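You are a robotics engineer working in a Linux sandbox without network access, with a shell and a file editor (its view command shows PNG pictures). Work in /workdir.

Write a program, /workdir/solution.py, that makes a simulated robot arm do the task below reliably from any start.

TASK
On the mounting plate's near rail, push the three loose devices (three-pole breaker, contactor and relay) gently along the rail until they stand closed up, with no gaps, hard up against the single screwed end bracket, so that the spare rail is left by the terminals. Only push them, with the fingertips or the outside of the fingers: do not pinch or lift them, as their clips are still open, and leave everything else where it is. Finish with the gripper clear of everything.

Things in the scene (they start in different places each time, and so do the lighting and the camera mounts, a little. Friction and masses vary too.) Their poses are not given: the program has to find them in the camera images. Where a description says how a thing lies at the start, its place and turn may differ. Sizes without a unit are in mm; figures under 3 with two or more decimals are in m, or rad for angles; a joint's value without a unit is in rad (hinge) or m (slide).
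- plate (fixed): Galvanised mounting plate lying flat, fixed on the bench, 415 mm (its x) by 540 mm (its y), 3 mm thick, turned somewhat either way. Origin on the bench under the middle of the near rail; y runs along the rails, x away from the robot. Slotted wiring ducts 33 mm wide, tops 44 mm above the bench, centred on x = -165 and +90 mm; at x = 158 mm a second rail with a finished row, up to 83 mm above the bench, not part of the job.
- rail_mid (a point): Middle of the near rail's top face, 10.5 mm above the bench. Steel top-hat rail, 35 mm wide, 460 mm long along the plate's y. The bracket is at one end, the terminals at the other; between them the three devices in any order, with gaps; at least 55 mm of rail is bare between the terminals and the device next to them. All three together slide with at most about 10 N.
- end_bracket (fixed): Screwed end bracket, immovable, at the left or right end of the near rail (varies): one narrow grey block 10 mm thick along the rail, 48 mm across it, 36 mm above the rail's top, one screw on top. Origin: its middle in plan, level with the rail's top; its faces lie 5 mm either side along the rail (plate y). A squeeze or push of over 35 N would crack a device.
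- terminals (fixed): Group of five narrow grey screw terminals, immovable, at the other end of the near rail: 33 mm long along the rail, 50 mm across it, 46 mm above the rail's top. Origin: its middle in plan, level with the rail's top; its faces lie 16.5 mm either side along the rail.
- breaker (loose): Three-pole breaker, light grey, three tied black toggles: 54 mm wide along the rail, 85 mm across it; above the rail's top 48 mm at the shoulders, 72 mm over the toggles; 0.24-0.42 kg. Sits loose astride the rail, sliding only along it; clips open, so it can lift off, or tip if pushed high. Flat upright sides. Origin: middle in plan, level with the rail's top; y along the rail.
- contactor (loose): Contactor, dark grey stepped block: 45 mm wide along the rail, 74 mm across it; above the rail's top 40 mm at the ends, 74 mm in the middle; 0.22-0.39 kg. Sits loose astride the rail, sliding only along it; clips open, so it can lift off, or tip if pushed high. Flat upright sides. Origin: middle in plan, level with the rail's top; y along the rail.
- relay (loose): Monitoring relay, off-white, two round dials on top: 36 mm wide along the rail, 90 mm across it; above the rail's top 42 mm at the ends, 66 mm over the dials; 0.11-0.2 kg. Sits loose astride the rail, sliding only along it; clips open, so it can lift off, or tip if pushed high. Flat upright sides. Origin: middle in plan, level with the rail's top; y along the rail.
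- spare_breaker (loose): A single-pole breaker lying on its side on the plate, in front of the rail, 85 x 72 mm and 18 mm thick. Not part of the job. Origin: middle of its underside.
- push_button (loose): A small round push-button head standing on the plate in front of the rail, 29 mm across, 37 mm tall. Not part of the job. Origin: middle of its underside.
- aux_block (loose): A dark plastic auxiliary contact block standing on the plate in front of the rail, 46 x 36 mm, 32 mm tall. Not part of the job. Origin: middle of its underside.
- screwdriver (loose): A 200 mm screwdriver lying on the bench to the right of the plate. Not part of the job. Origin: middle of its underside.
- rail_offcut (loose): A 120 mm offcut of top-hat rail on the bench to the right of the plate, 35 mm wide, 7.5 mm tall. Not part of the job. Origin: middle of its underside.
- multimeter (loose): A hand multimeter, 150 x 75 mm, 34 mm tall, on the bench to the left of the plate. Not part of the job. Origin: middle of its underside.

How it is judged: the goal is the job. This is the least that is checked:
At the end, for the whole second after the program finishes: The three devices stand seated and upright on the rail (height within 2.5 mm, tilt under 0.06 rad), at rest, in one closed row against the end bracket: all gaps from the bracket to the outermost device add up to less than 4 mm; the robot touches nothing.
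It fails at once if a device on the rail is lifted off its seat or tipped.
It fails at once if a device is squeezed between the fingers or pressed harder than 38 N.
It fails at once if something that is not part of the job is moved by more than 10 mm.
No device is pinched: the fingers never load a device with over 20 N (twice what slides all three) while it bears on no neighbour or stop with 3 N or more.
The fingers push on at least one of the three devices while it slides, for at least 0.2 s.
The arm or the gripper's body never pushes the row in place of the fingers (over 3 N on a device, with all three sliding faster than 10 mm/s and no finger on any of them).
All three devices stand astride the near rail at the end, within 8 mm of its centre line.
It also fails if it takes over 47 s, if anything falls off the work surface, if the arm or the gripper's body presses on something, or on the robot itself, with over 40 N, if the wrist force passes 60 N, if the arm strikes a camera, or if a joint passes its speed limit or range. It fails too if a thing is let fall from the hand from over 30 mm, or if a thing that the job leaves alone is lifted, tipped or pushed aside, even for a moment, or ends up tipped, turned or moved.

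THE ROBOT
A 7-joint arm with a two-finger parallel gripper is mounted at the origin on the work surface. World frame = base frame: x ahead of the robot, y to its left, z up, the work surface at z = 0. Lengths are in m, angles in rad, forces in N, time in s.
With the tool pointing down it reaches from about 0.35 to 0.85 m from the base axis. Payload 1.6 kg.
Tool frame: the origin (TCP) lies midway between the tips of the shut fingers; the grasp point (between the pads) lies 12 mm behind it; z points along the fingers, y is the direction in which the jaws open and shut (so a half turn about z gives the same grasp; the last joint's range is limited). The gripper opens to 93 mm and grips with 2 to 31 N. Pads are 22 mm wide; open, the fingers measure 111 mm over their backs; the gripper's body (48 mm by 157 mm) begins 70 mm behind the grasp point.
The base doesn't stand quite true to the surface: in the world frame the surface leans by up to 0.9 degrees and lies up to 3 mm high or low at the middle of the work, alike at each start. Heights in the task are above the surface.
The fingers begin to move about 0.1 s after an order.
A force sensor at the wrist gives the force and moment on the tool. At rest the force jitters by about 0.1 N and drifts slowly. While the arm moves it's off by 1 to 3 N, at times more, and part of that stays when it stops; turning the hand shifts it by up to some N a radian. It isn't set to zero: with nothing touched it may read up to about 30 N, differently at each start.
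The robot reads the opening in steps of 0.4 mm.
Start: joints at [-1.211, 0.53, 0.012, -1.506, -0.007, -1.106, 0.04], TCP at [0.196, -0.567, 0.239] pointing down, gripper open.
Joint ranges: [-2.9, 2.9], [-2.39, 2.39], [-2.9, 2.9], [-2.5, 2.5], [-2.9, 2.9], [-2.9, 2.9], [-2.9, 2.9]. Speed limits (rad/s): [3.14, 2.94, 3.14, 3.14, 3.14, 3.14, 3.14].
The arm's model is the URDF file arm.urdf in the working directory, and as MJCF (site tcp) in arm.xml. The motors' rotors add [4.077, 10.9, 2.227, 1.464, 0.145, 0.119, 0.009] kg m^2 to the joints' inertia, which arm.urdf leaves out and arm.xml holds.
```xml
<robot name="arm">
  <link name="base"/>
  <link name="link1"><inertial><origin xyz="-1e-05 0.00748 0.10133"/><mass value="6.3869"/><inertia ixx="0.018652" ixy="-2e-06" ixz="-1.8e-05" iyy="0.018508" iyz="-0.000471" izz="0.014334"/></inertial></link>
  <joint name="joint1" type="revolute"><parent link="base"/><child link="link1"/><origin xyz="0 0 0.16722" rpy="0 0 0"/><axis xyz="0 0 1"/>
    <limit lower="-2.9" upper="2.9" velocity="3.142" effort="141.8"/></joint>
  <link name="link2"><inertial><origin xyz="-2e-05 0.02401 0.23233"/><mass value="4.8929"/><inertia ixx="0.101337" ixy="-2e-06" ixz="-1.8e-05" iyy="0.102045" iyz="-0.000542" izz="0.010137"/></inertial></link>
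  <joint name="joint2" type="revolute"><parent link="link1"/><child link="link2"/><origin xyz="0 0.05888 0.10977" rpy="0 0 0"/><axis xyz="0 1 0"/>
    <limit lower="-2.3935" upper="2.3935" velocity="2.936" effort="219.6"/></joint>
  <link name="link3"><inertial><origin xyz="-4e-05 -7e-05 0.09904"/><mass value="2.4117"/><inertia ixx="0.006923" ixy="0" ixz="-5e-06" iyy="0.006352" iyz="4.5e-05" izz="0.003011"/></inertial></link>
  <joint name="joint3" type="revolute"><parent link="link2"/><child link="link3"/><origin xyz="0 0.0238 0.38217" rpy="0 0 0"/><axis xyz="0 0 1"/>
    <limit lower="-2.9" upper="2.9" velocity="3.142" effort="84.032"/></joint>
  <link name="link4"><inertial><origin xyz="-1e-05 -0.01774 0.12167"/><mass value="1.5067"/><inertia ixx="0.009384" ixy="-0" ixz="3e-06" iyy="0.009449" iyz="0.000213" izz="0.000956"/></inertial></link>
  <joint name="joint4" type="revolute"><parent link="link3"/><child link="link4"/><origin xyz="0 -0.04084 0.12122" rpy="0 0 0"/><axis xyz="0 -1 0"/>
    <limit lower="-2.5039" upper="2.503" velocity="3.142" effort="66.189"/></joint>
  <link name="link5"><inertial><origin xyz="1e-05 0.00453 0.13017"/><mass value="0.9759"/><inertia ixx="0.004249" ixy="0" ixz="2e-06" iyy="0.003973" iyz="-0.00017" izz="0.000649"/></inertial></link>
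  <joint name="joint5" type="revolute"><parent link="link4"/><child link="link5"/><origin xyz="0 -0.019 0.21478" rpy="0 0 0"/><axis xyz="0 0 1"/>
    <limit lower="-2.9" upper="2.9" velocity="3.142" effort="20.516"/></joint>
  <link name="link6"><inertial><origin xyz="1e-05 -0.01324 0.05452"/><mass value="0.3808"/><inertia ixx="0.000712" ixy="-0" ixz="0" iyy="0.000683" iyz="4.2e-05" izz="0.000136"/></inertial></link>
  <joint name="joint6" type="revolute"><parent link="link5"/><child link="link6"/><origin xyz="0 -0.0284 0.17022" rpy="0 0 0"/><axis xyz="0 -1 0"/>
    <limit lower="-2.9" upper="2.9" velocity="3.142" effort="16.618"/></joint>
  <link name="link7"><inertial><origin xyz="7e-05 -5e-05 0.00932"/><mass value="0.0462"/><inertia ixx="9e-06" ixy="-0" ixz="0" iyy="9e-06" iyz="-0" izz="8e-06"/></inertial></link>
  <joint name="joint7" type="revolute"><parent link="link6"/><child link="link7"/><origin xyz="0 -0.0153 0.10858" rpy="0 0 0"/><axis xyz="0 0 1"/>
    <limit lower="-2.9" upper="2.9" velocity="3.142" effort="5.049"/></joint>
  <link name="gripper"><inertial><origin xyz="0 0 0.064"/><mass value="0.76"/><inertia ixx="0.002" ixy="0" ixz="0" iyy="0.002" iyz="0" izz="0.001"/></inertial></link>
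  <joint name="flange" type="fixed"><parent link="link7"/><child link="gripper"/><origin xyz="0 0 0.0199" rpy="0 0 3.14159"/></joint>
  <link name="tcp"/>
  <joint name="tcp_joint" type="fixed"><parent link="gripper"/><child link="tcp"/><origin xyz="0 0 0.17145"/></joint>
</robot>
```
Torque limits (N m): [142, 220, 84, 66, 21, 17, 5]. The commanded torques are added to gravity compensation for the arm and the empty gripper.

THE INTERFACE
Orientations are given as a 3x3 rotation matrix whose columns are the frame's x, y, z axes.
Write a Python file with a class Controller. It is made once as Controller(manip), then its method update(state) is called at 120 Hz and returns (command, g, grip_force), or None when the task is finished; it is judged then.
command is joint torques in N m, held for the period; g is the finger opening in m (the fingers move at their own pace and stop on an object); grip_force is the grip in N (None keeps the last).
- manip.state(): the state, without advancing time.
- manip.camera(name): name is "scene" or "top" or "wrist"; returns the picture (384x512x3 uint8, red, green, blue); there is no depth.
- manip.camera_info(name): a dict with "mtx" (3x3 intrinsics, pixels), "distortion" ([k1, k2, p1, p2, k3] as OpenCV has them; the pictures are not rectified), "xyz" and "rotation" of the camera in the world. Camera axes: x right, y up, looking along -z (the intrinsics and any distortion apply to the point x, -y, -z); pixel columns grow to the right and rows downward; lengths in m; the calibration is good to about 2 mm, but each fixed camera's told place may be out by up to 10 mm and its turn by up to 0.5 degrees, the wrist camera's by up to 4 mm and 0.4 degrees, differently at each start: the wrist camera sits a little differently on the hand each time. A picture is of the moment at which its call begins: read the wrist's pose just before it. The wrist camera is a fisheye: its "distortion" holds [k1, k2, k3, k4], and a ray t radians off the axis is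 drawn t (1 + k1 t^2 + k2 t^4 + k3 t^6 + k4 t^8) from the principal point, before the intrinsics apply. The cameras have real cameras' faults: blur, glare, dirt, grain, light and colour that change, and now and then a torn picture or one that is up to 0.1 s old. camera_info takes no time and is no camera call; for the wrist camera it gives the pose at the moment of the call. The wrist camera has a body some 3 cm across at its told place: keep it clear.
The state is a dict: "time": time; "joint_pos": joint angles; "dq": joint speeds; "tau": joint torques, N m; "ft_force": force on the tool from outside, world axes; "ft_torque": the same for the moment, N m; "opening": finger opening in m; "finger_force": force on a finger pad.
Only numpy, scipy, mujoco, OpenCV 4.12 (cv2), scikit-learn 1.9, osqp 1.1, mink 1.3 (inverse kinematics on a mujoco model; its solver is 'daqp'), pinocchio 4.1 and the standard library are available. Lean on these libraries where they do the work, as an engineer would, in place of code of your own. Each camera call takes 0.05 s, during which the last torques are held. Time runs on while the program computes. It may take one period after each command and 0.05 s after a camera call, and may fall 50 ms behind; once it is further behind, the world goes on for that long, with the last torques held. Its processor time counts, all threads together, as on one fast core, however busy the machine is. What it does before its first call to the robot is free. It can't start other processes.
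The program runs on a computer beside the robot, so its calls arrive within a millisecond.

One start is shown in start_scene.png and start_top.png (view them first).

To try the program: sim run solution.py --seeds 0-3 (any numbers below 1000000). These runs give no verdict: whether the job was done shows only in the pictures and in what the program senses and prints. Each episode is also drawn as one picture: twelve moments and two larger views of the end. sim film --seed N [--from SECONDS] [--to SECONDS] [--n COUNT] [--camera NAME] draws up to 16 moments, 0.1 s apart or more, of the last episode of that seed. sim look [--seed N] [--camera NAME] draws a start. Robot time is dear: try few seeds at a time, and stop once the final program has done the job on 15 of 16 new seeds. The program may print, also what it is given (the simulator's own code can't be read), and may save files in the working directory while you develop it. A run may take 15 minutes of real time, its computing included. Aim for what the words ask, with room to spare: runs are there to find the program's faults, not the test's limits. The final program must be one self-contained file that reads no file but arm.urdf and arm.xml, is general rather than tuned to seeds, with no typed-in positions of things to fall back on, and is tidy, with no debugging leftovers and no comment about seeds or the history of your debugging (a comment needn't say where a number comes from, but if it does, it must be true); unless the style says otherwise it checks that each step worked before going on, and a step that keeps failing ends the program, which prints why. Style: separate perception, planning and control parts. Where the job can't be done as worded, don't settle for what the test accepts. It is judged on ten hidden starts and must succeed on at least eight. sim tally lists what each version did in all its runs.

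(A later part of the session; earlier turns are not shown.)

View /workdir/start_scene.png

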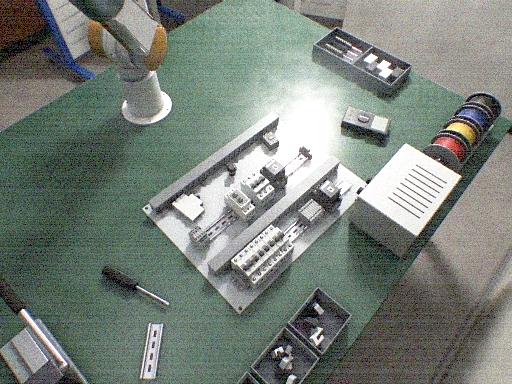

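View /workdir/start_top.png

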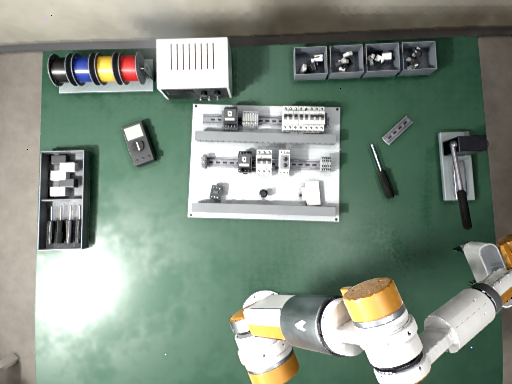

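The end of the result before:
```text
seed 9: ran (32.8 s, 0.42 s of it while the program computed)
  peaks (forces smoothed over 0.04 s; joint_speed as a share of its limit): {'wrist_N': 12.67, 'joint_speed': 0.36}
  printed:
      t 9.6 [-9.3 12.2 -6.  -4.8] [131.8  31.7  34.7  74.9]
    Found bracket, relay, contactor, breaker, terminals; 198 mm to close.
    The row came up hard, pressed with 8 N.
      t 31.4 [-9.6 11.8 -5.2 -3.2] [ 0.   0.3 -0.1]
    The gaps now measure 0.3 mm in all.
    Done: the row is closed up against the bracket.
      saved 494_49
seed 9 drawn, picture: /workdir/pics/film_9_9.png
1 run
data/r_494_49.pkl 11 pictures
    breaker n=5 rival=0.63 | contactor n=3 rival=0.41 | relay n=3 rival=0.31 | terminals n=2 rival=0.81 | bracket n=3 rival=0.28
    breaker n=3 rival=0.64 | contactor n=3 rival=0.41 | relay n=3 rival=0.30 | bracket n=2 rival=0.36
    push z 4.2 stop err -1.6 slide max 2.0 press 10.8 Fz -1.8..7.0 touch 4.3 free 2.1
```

```bash
cd /workdir; python - <<'E'
import pickle,numpy as np
np.set_printoptions(precision=2,suppress=True,linewidth=200)
D=pickle.load(open('data/r_494_49.pkl','rb')); G=np.array(D['log']); P=D['plans'][0]; d=P['direction']; x=np.cross(d,[0,0,1]); B=np.c_[x,d,np.cross(x,d)]
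p=(G[:,1:4]-P['entry'])@B*1e3; F=G[:,7:10]@B; low=(p[:,2]<15)&(p[:,1]>3)
i=np.argmin(np.where(low,F[:,2],9))
for k in range(i-60,i+60,10): print(round(G[k,0],2),p[k],F[k],round(G[k,14],1))
print('release')
for k in np.where((G[:,0]>26.1)&(G[:,0]<26.9))[0][::8]: print(round(G[k,0],2),p[k],F[k],round(G[k,14],1))
E
```

```text
20.72 [ -0.01 112.72   4.22] [ 0.04 -1.35 -1.25] 0.7
20.81 [ -0.02 115.24   4.21] [ 0.25 -1.26 -1.29] 0.6
20.89 [  0.02 117.73   4.2 ] [ 0.21 -1.47 -1.02] 0.7
20.98 [  0.02 120.24   4.19] [ 0.17 -1.05 -0.96] 0.7
21.06 [  0.   122.7    4.21] [ 0.23 -1.02 -1.18] 0.7
21.14 [  0.01 125.25   4.21] [ 0.24 -1.25 -1.37] 0.6
21.22 [ -0.   127.75   4.21] [ 0.25 -1.28 -1.77] 0.6
21.31 [ -0.01 130.24   4.2 ] [ 0.36 -1.2  -1.49] 0.6
21.39 [  0.02 132.77   4.19] [ 0.57 -1.03 -1.19] 0.6
21.48 [  0.04 135.26   4.21] [ 0.67 -1.33 -1.29] 0.6
21.56 [  0.01 137.77   4.22] [ 0.64 -1.32 -1.54] 0.7
21.64 [  0.   140.29   4.22] [ 0.49 -1.41 -1.49] 0.6
release
26.11 [ -0.09 216.63   4.06] [  3.49 -10.38   5.05] 5.3
26.18 [ -0.09 216.64   4.03] [  3.5  -10.79   5.74] 5.3
26.24 [ -0.08 216.59   3.99] [ 3.34 -9.14  6.95] 4.2
26.31 [ -0.05 216.53   3.99] [ 2.42 -6.93  6.23] 3.0
26.38 [ -0.03 216.49   3.96] [ 1.67 -5.19  5.11] 2.2
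26.44 [ -0.02 216.41   3.86] [ 0.55 -3.14  3.12] 1.1
26.51 [  0.04 216.31   3.77] [ 0.06 -1.19  1.08] 0.2
26.58 [  0.17 216.14   3.72] [ 0.22 -0.09  0.09] 0.0
26.64 [  0.15 215.82   3.71] [ 0.28 -0.09 -0.13] 0.0
26.71 [  0.12 215.54   3.68] [ 0.31  0.08 -0.17] 0.0
26.78 [  0.13 215.42   3.66] [ 0.5  -0.04 -0.2 ] 0.0
26.84 [  0.17 215.24   3.61] [ 0.38  0.06 -0.08] 0.0
```

```bash
cd /workdir; md5sum solution.py; sim run solution.py --seeds 1000-1003 | tee dev/b1.txt
```

```text
f669e3b1a8c190fc8656ead8f1d0f74c  solution.py
seed 1000: ran (34.74 s, 0.44 s of it while the program computed)
  peaks (forces smoothed over 0.04 s; joint_speed as a share of its limit): {'wrist_N': 15.27, 'joint_speed': 0.31}
  printed:
    Found bracket, relay, breaker, contactor, terminals; 183 mm to close.
    The row came up hard, pressed with 9 N.
    Looking at the rail: the bracket shows clearly in fewer than two wrist pictures.
    The gaps now measure 0.5 mm in all.
    Done: the row is closed up against the bracket.
seed 1001: ran (33.69 s, 0.36 s of it while the program computed)
  peaks (forces smoothed over 0.04 s; joint_speed as a share of its limit): {'wrist_N': 10.37, 'joint_speed': 0.38}
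  printed:
    Found bracket, relay, contactor, breaker, terminals; 177 mm to close.
    The row came up hard, pressed with 8 N.
    The gaps now measure 0.0 mm in all.
    Done: the row is closed up against the bracket.
seed 1002: ran (32.19 s, 0.37 s of it while the program computed)
  peaks (forces smoothed over 0.04 s; joint_speed as a share of its limit): {'wrist_N': 12.6, 'joint_speed': 0.3}
  printed:
    Found bracket, contactor, breaker, relay, terminals; 189 mm to close.
    The row came up hard, pressed with 9 N.
    The gaps now measure -0.4 mm in all.
    Done: the row is closed up against the bracket.
seed 1003: ran (32.1 s, 0.39 s of it while the program computed)
  peaks (forces smoothed over 0.04 s; joint_speed as a share of its limit): {'wrist_N': 12.11, 'joint_speed': 0.36}
  printed:
    Found bracket, contactor, breaker, relay, terminals; 188 mm to close.
    The row came up hard, pressed with 9 N.
    The gaps now measure -0.1 mm in all.
    Done: the row is closed up against the bracket.
seed 1000 drawn, picture: /workdir/pics/film_13_1000.png
seed 1001 drawn, picture: /workdir/pics/film_13_1001.png
seed 1002 drawn, picture: /workdir/pics/film_13_1002.png
seed 1003 drawn, picture: /workdir/pics/film_13_1003.png
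4 run
```

```bash
cd /workdir; sim run solution.py --seeds 1004-1007 | tee dev/b2.txt | grep -v drawn
cat > dev/ends.py <<'E'
import sys,glob,cv2,numpy as np
a=int(sys.argv[1]); T=[cv2.resize(cv2.imread(glob.glob(f'pics/film_*_{s}.png')[0])[675:],None,fx=.8,fy=.8,interpolation=cv2.INTER_AREA) for s in range(a,a+8)]
cv2.imwrite('dev/m0.png',np.vstack([np.hstack(T[i:i+2]) for i in range(0,8,2)]))
E
python dev/ends.py 1000
```

View /workdir/dev/m0.png

```text
seed 1004: ran (33.07 s, 0.41 s of it while the program computed)
  peaks (forces smoothed over 0.04 s; joint_speed as a share of its limit): {'wrist_N': 8.6, 'joint_speed': 0.42}
  printed:
    Found bracket, relay, breaker, contactor, terminals; 168 mm to close.
    The row came up hard, pressed with 8 N.
    The gaps now measure -0.3 mm in all.
    Done: the row is closed up against the bracket.
seed 1005: ran (33.99 s, 0.33 s of it while the program computed)
  peaks (forces smoothed over 0.04 s; joint_speed as a share of its limit): {'wrist_N': 10.52, 'joint_speed': 0.35}
  printed:
    Found bracket, breaker, relay, contactor, terminals; 183 mm to close.
    The row came up hard, pressed with 8 N.
    The gaps now measure 0.2 mm in all.
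    Done: the row is closed up against the bracket.
seed 1006: ran (33.08 s, 0.43 s of it while the program computed)
  peaks (forces smoothed over 0.04 s; joint_speed as a share of its limit): {'wrist_N': 9.96, 'joint_speed': 0.39}
  printed:
    Found bracket, contactor, breaker, relay, terminals; 184 mm to close.
    The row came up hard, pressed with 8 N.
    The gaps now measure 0.1 mm in all.
    Done: the row is closed up against the bracket.
seed 1007: ran (32.35 s, 0.38 s of it while the program computed)
  peaks (forces smoothed over 0.04 s; joint_speed as a share of its limit): {'wrist_N': 11.7, 'joint_speed': 0.42}
  printed:
    Found bracket, breaker, contactor, relay, terminals; 175 mm to close.
    The row came up hard, pressed with 8 N.
    The gaps now measure 0.9 mm in all.
    Done: the row is closed up against the bracket.
4 run
```

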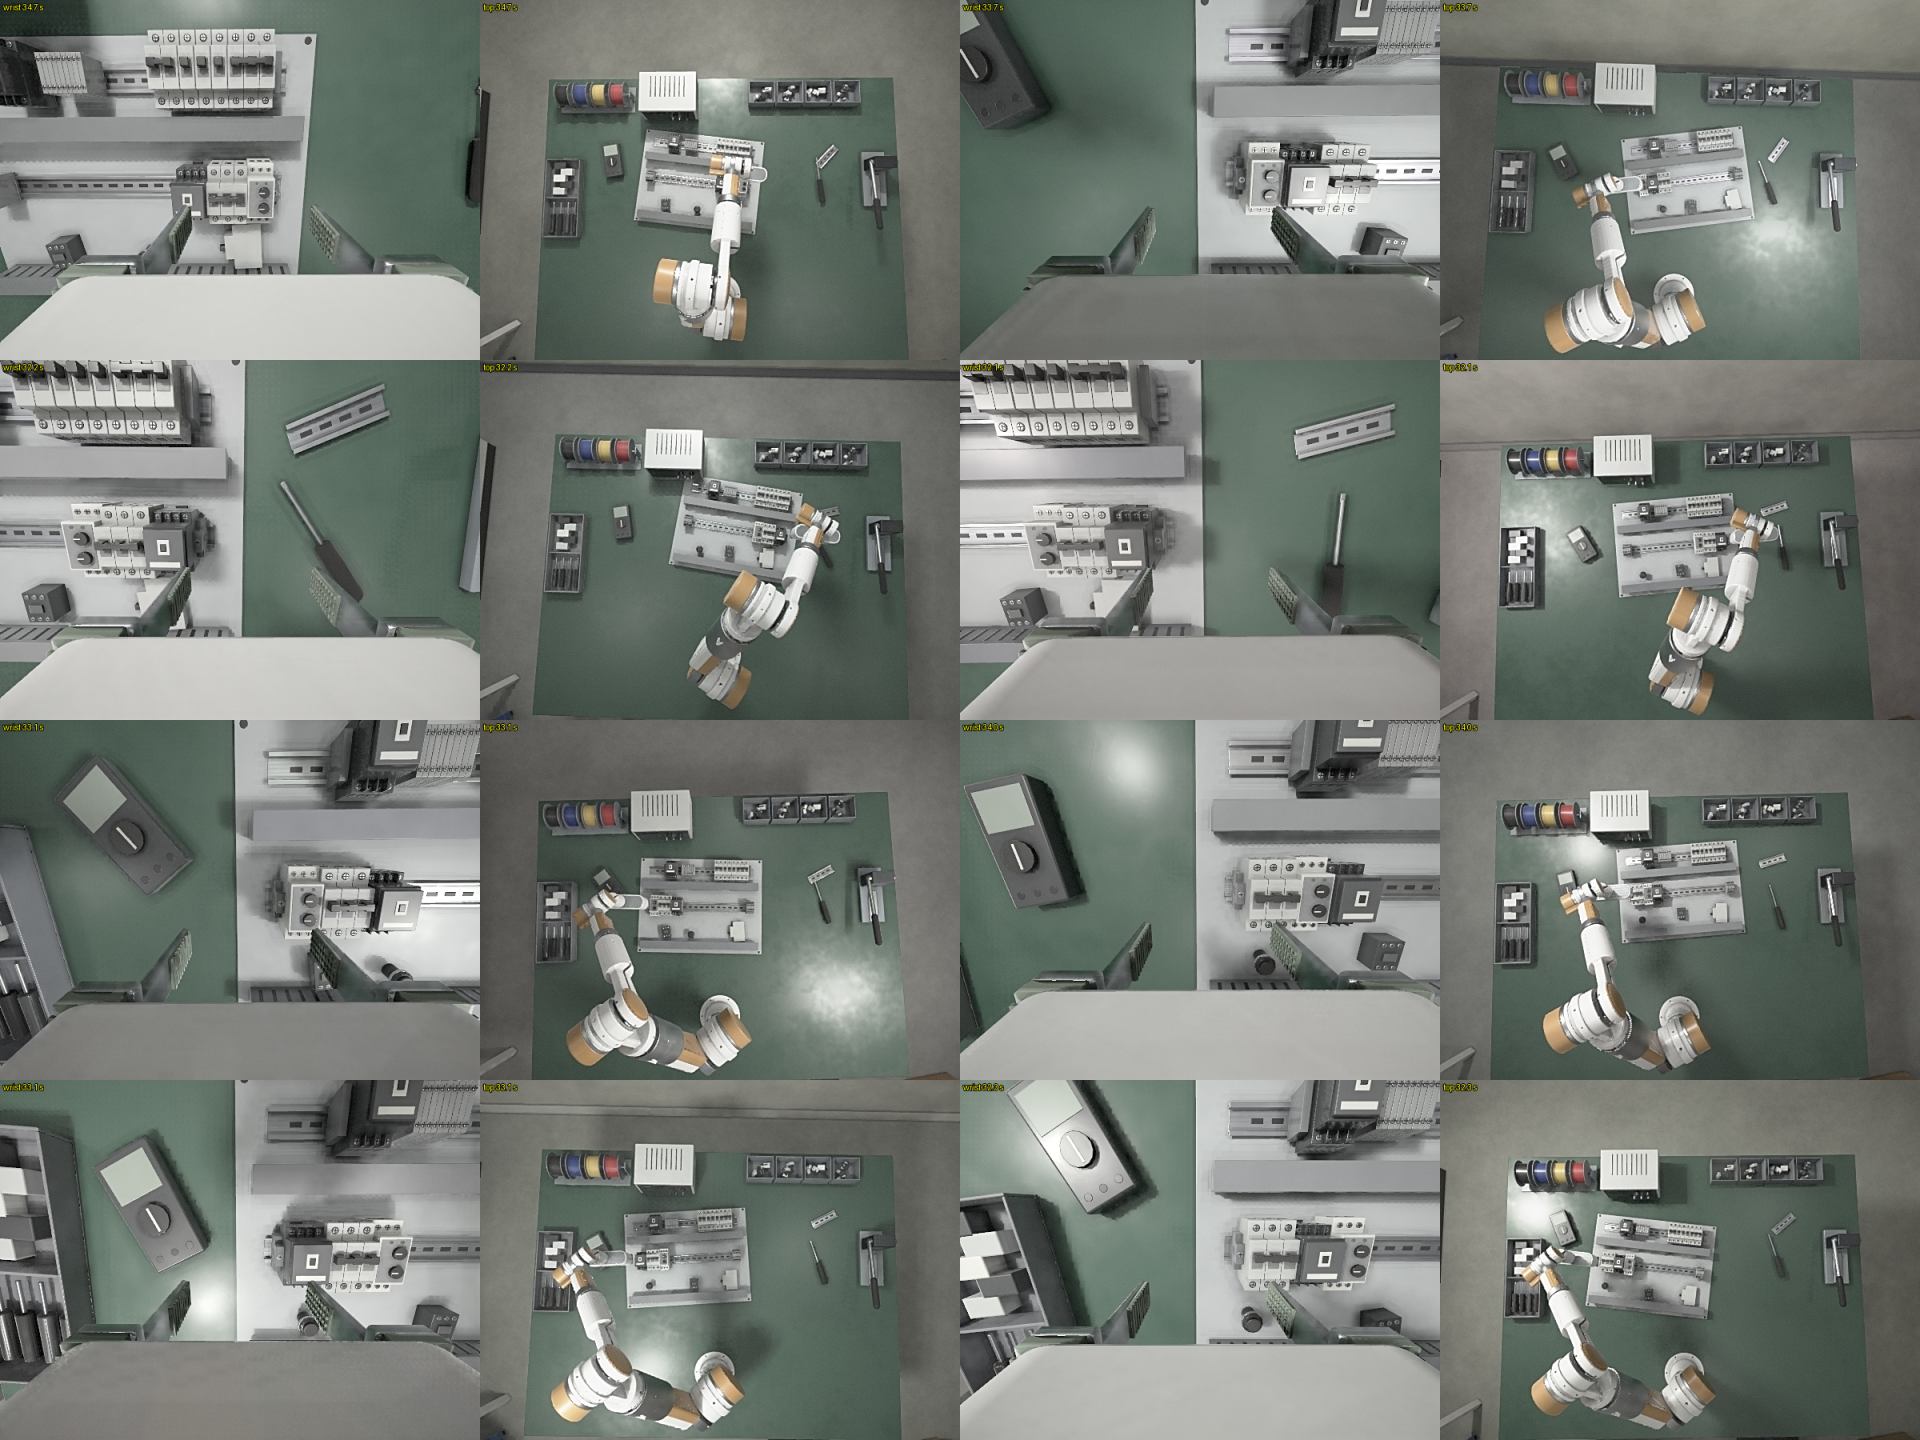

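```bash
cd /workdir; md5sum solution.py; sim run solution.py --seeds 1008-1011 | tee dev/b3.txt | grep -v drawn
```

```text
f669e3b1a8c190fc8656ead8f1d0f74c  solution.py
seed 1008: ran (31.97 s, 0.44 s of it while the program computed)
  peaks (forces smoothed over 0.04 s; joint_speed as a share of its limit): {'wrist_N': 12.47, 'joint_speed': 0.32}
  printed:
    Found bracket, breaker, contactor, relay, terminals; 162 mm to close.
    The row came up hard, pressed with 9 N.
    The gaps now measure 0.2 mm in all.
    Done: the row is closed up against the bracket.
seed 1009: ran (31.04 s, 0.42 s of it while the program computed)
  peaks (forces smoothed over 0.04 s; joint_speed as a share of its limit): {'wrist_N': 11.71, 'joint_speed': 0.37}
  printed:
    Found bracket, breaker, contactor, relay, terminals; 158 mm to close.
    The row came up hard, pressed with 8 N.
    The gaps now measure 0.0 mm in all.
    Done: the row is closed up against the bracket.
seed 1010: ran (32.69 s, 0.4 s of it while the program computed)
  peaks (forces smoothed over 0.04 s; joint_speed as a share of its limit): {'wrist_N': 15.69, 'joint_speed': 0.39}
  printed:
    Found bracket, contactor, relay, breaker, terminals; 207 mm to close.
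    The row came up hard, pressed with 10 N.
    The gaps now measure 0.0 mm in all.
    Done: the row is closed up against the bracket.
seed 1011: ran (32.44 s, 0.38 s of it while the program computed)
  peaks (forces smoothed over 0.04 s; joint_speed as a share of its limit): {'wrist_N': 12.11, 'joint_speed': 0.35}
  printed:
    Found bracket, breaker, contactor, relay, terminals; 178 mm to close.
    The row came up hard, pressed with 9 N.
    The gaps now measure -0.3 mm in all.
    Done: the row is closed up against the bracket.
4 run
```

```bash
cd /workdir; sim run solution.py --seeds 1012-1015 | tee dev/b4.txt | grep -v drawn; python dev/ends.py 1008; sim tally; md5sum solution.py; grep -niE 'seed|pickle|debug|open\(' solution.py
```

View /workdir/dev/m0.png

```text
seed 1012: ran (32.83 s, 0.34 s of it while the program computed)
  peaks (forces smoothed over 0.04 s; joint_speed as a share of its limit): {'wrist_N': 10.85, 'joint_speed': 0.4}
  printed:
    Found bracket, breaker, contactor, relay, terminals; 169 mm to close.
    The row came up hard, pressed with 8 N.
    The gaps now measure -0.2 mm in all.
    Done: the row is closed up against the bracket.
seed 1013: ran (32.27 s, 0.34 s of it while the program computed)
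  peaks (forces smoothed over 0.04 s; joint_speed as a share of its limit): {'wrist_N': 11.43, 'joint_speed': 0.38}
  printed:
    Found bracket, breaker, relay, contactor, terminals; 163 mm to close.
    The row came up hard, pressed with 8 N.
    The gaps now measure -0.2 mm in all.
    Done: the row is closed up against the bracket.
seed 1014: ran (32.99 s, 0.41 s of it while the program computed)
  peaks (forces smoothed over 0.04 s; joint_speed as a share of its limit): {'wrist_N': 10.17, 'joint_speed': 0.34}
  printed:
    Found bracket, breaker, contactor, relay, terminals; 171 mm to close.
    The row came up hard, pressed with 8 N.
    The gaps now measure 0.2 mm in all.
    Done: the row is closed up against the bracket.
seed 1015: ran (33.23 s, 0.38 s of it while the program computed)
  peaks (forces smoothed over 0.04 s; joint_speed as a share of its limit): {'wrist_N': 10.29, 'joint_speed': 0.41}
  printed:
    Found bracket, relay, breaker, contactor, terminals; 175 mm to close.
    The row came up hard, pressed with 9 N.
    The gaps now measure 0.0 mm in all.
    Done: the row is closed up against the bracket.
4 run
version 1, dev/p0.py: 2 runs, on seeds 0-1; peak wrist force 0 N, highest fall 0 mm, largest shift of a thing to be left alone 0 mm
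version 2, dev/p1.py: 2 runs, on seeds 0-1; peak wrist force 1 N, highest fall 0 mm, largest shift of a thing to be left alone 0 mm
version 3, dev/logged.py: 1 runs, on seeds 1; peak wrist force 22 N, highest fall 0 mm, largest shift of a thing to be left alone 0 mm
version 4, dev/logged.py: 3 runs, on seeds 0,9,30; peak wrist force 13 N, highest fall 0 mm, largest shift of a thing to be left alone 0 mm
version 5, dev/logged.py: 1 runs, on seeds 9; peak wrist force 13 N, highest fall 0 mm, largest shift of a thing to be left alone 0 mm
version 6, solution.py as it stands: 16 runs, on seeds 1000-1015; peak wrist force 16 N, highest fall 0 mm, largest shift of a thing to be left alone 0 mm
f669e3b1a8c190fc8656ead8f1d0f74c  solution.py
```

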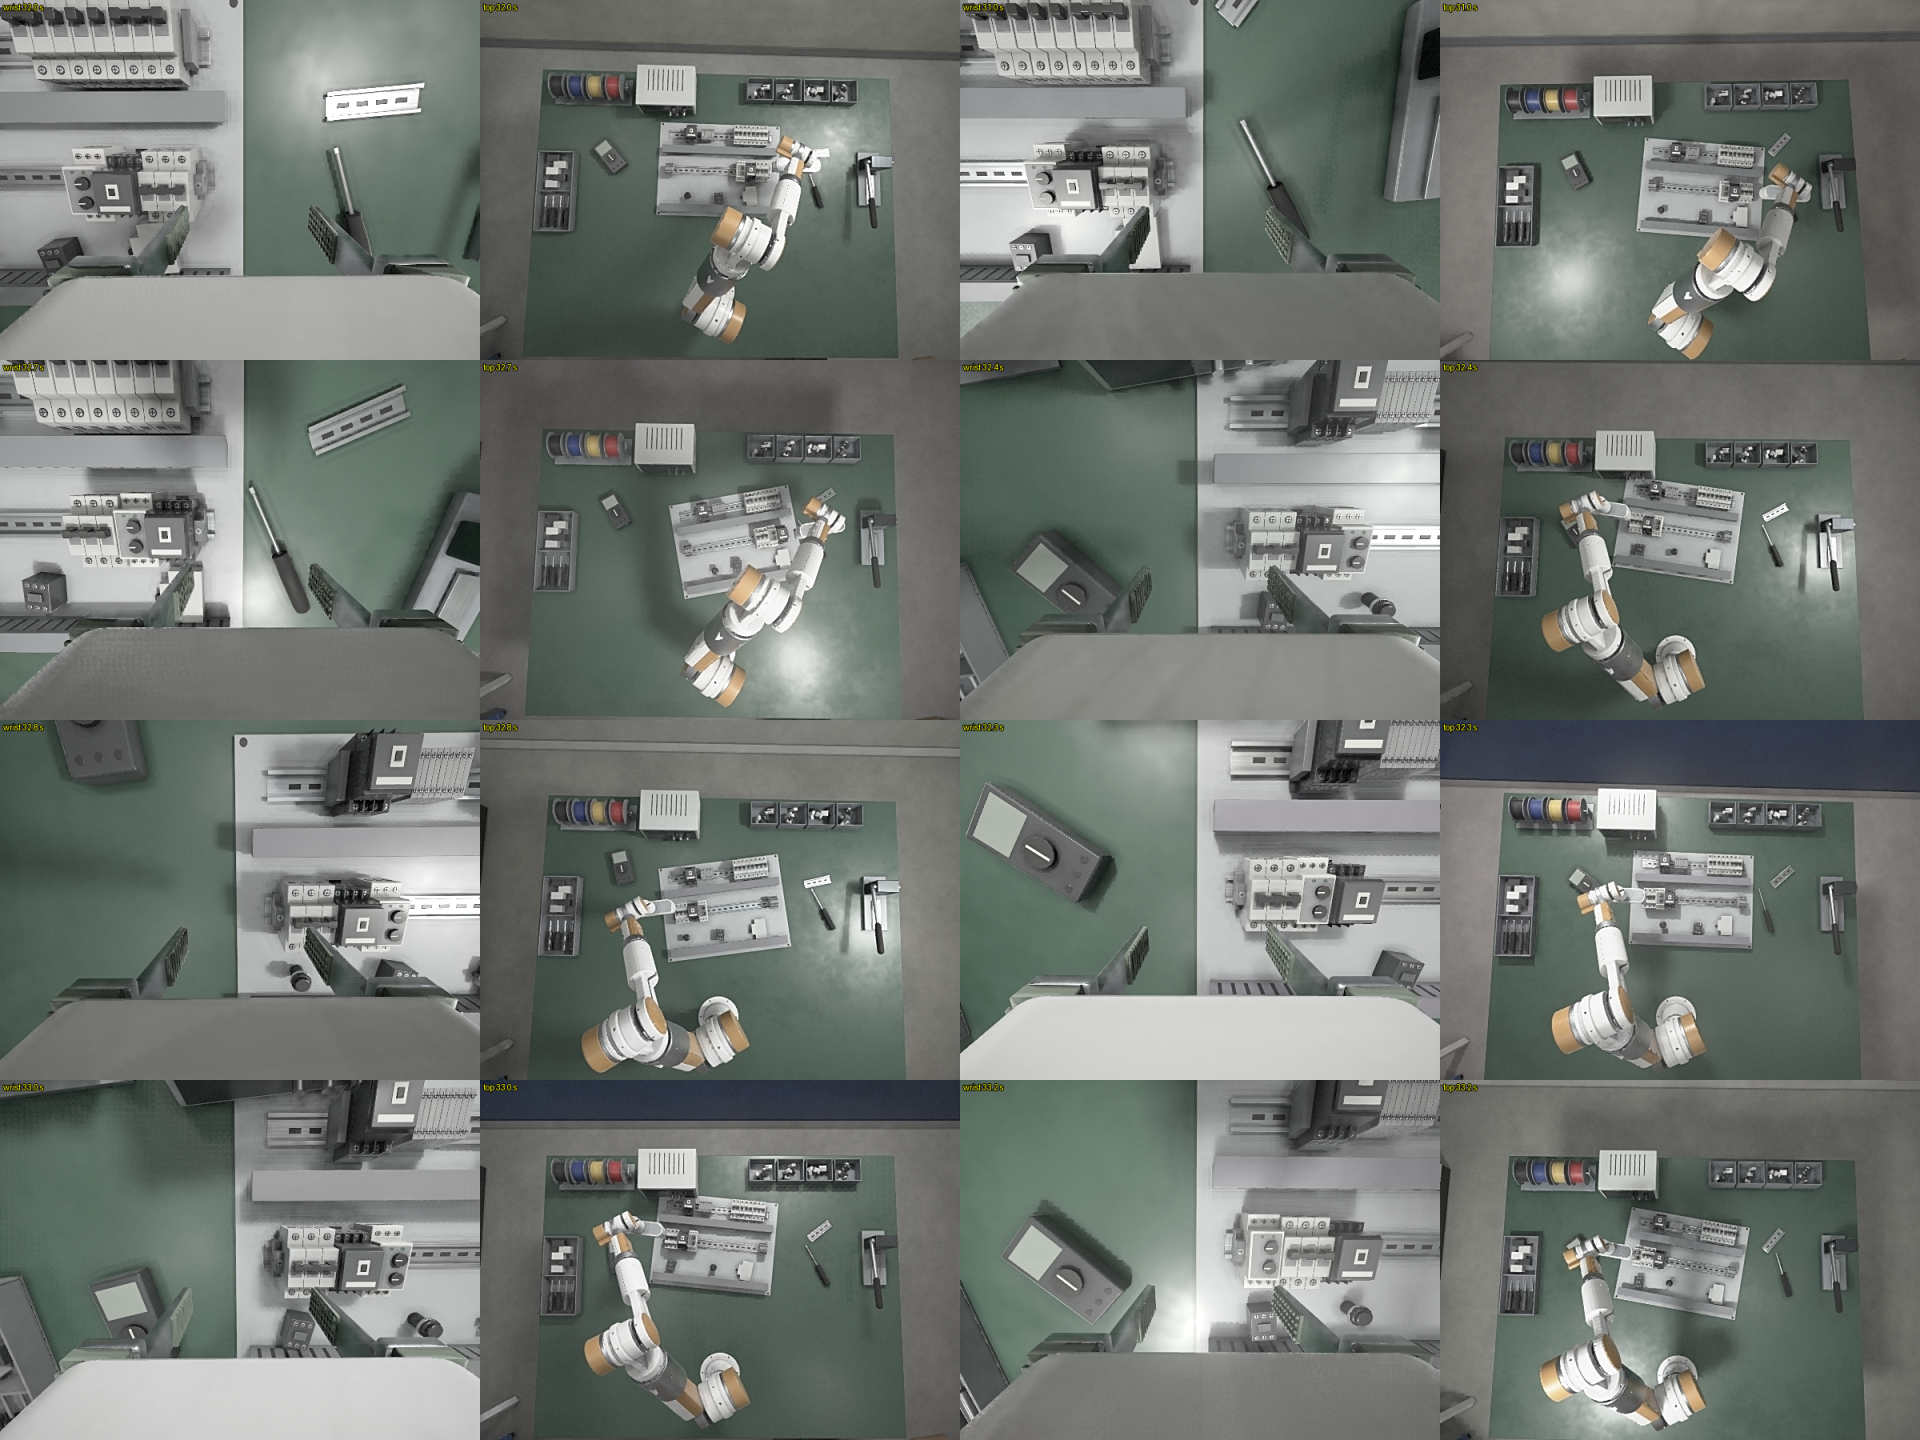

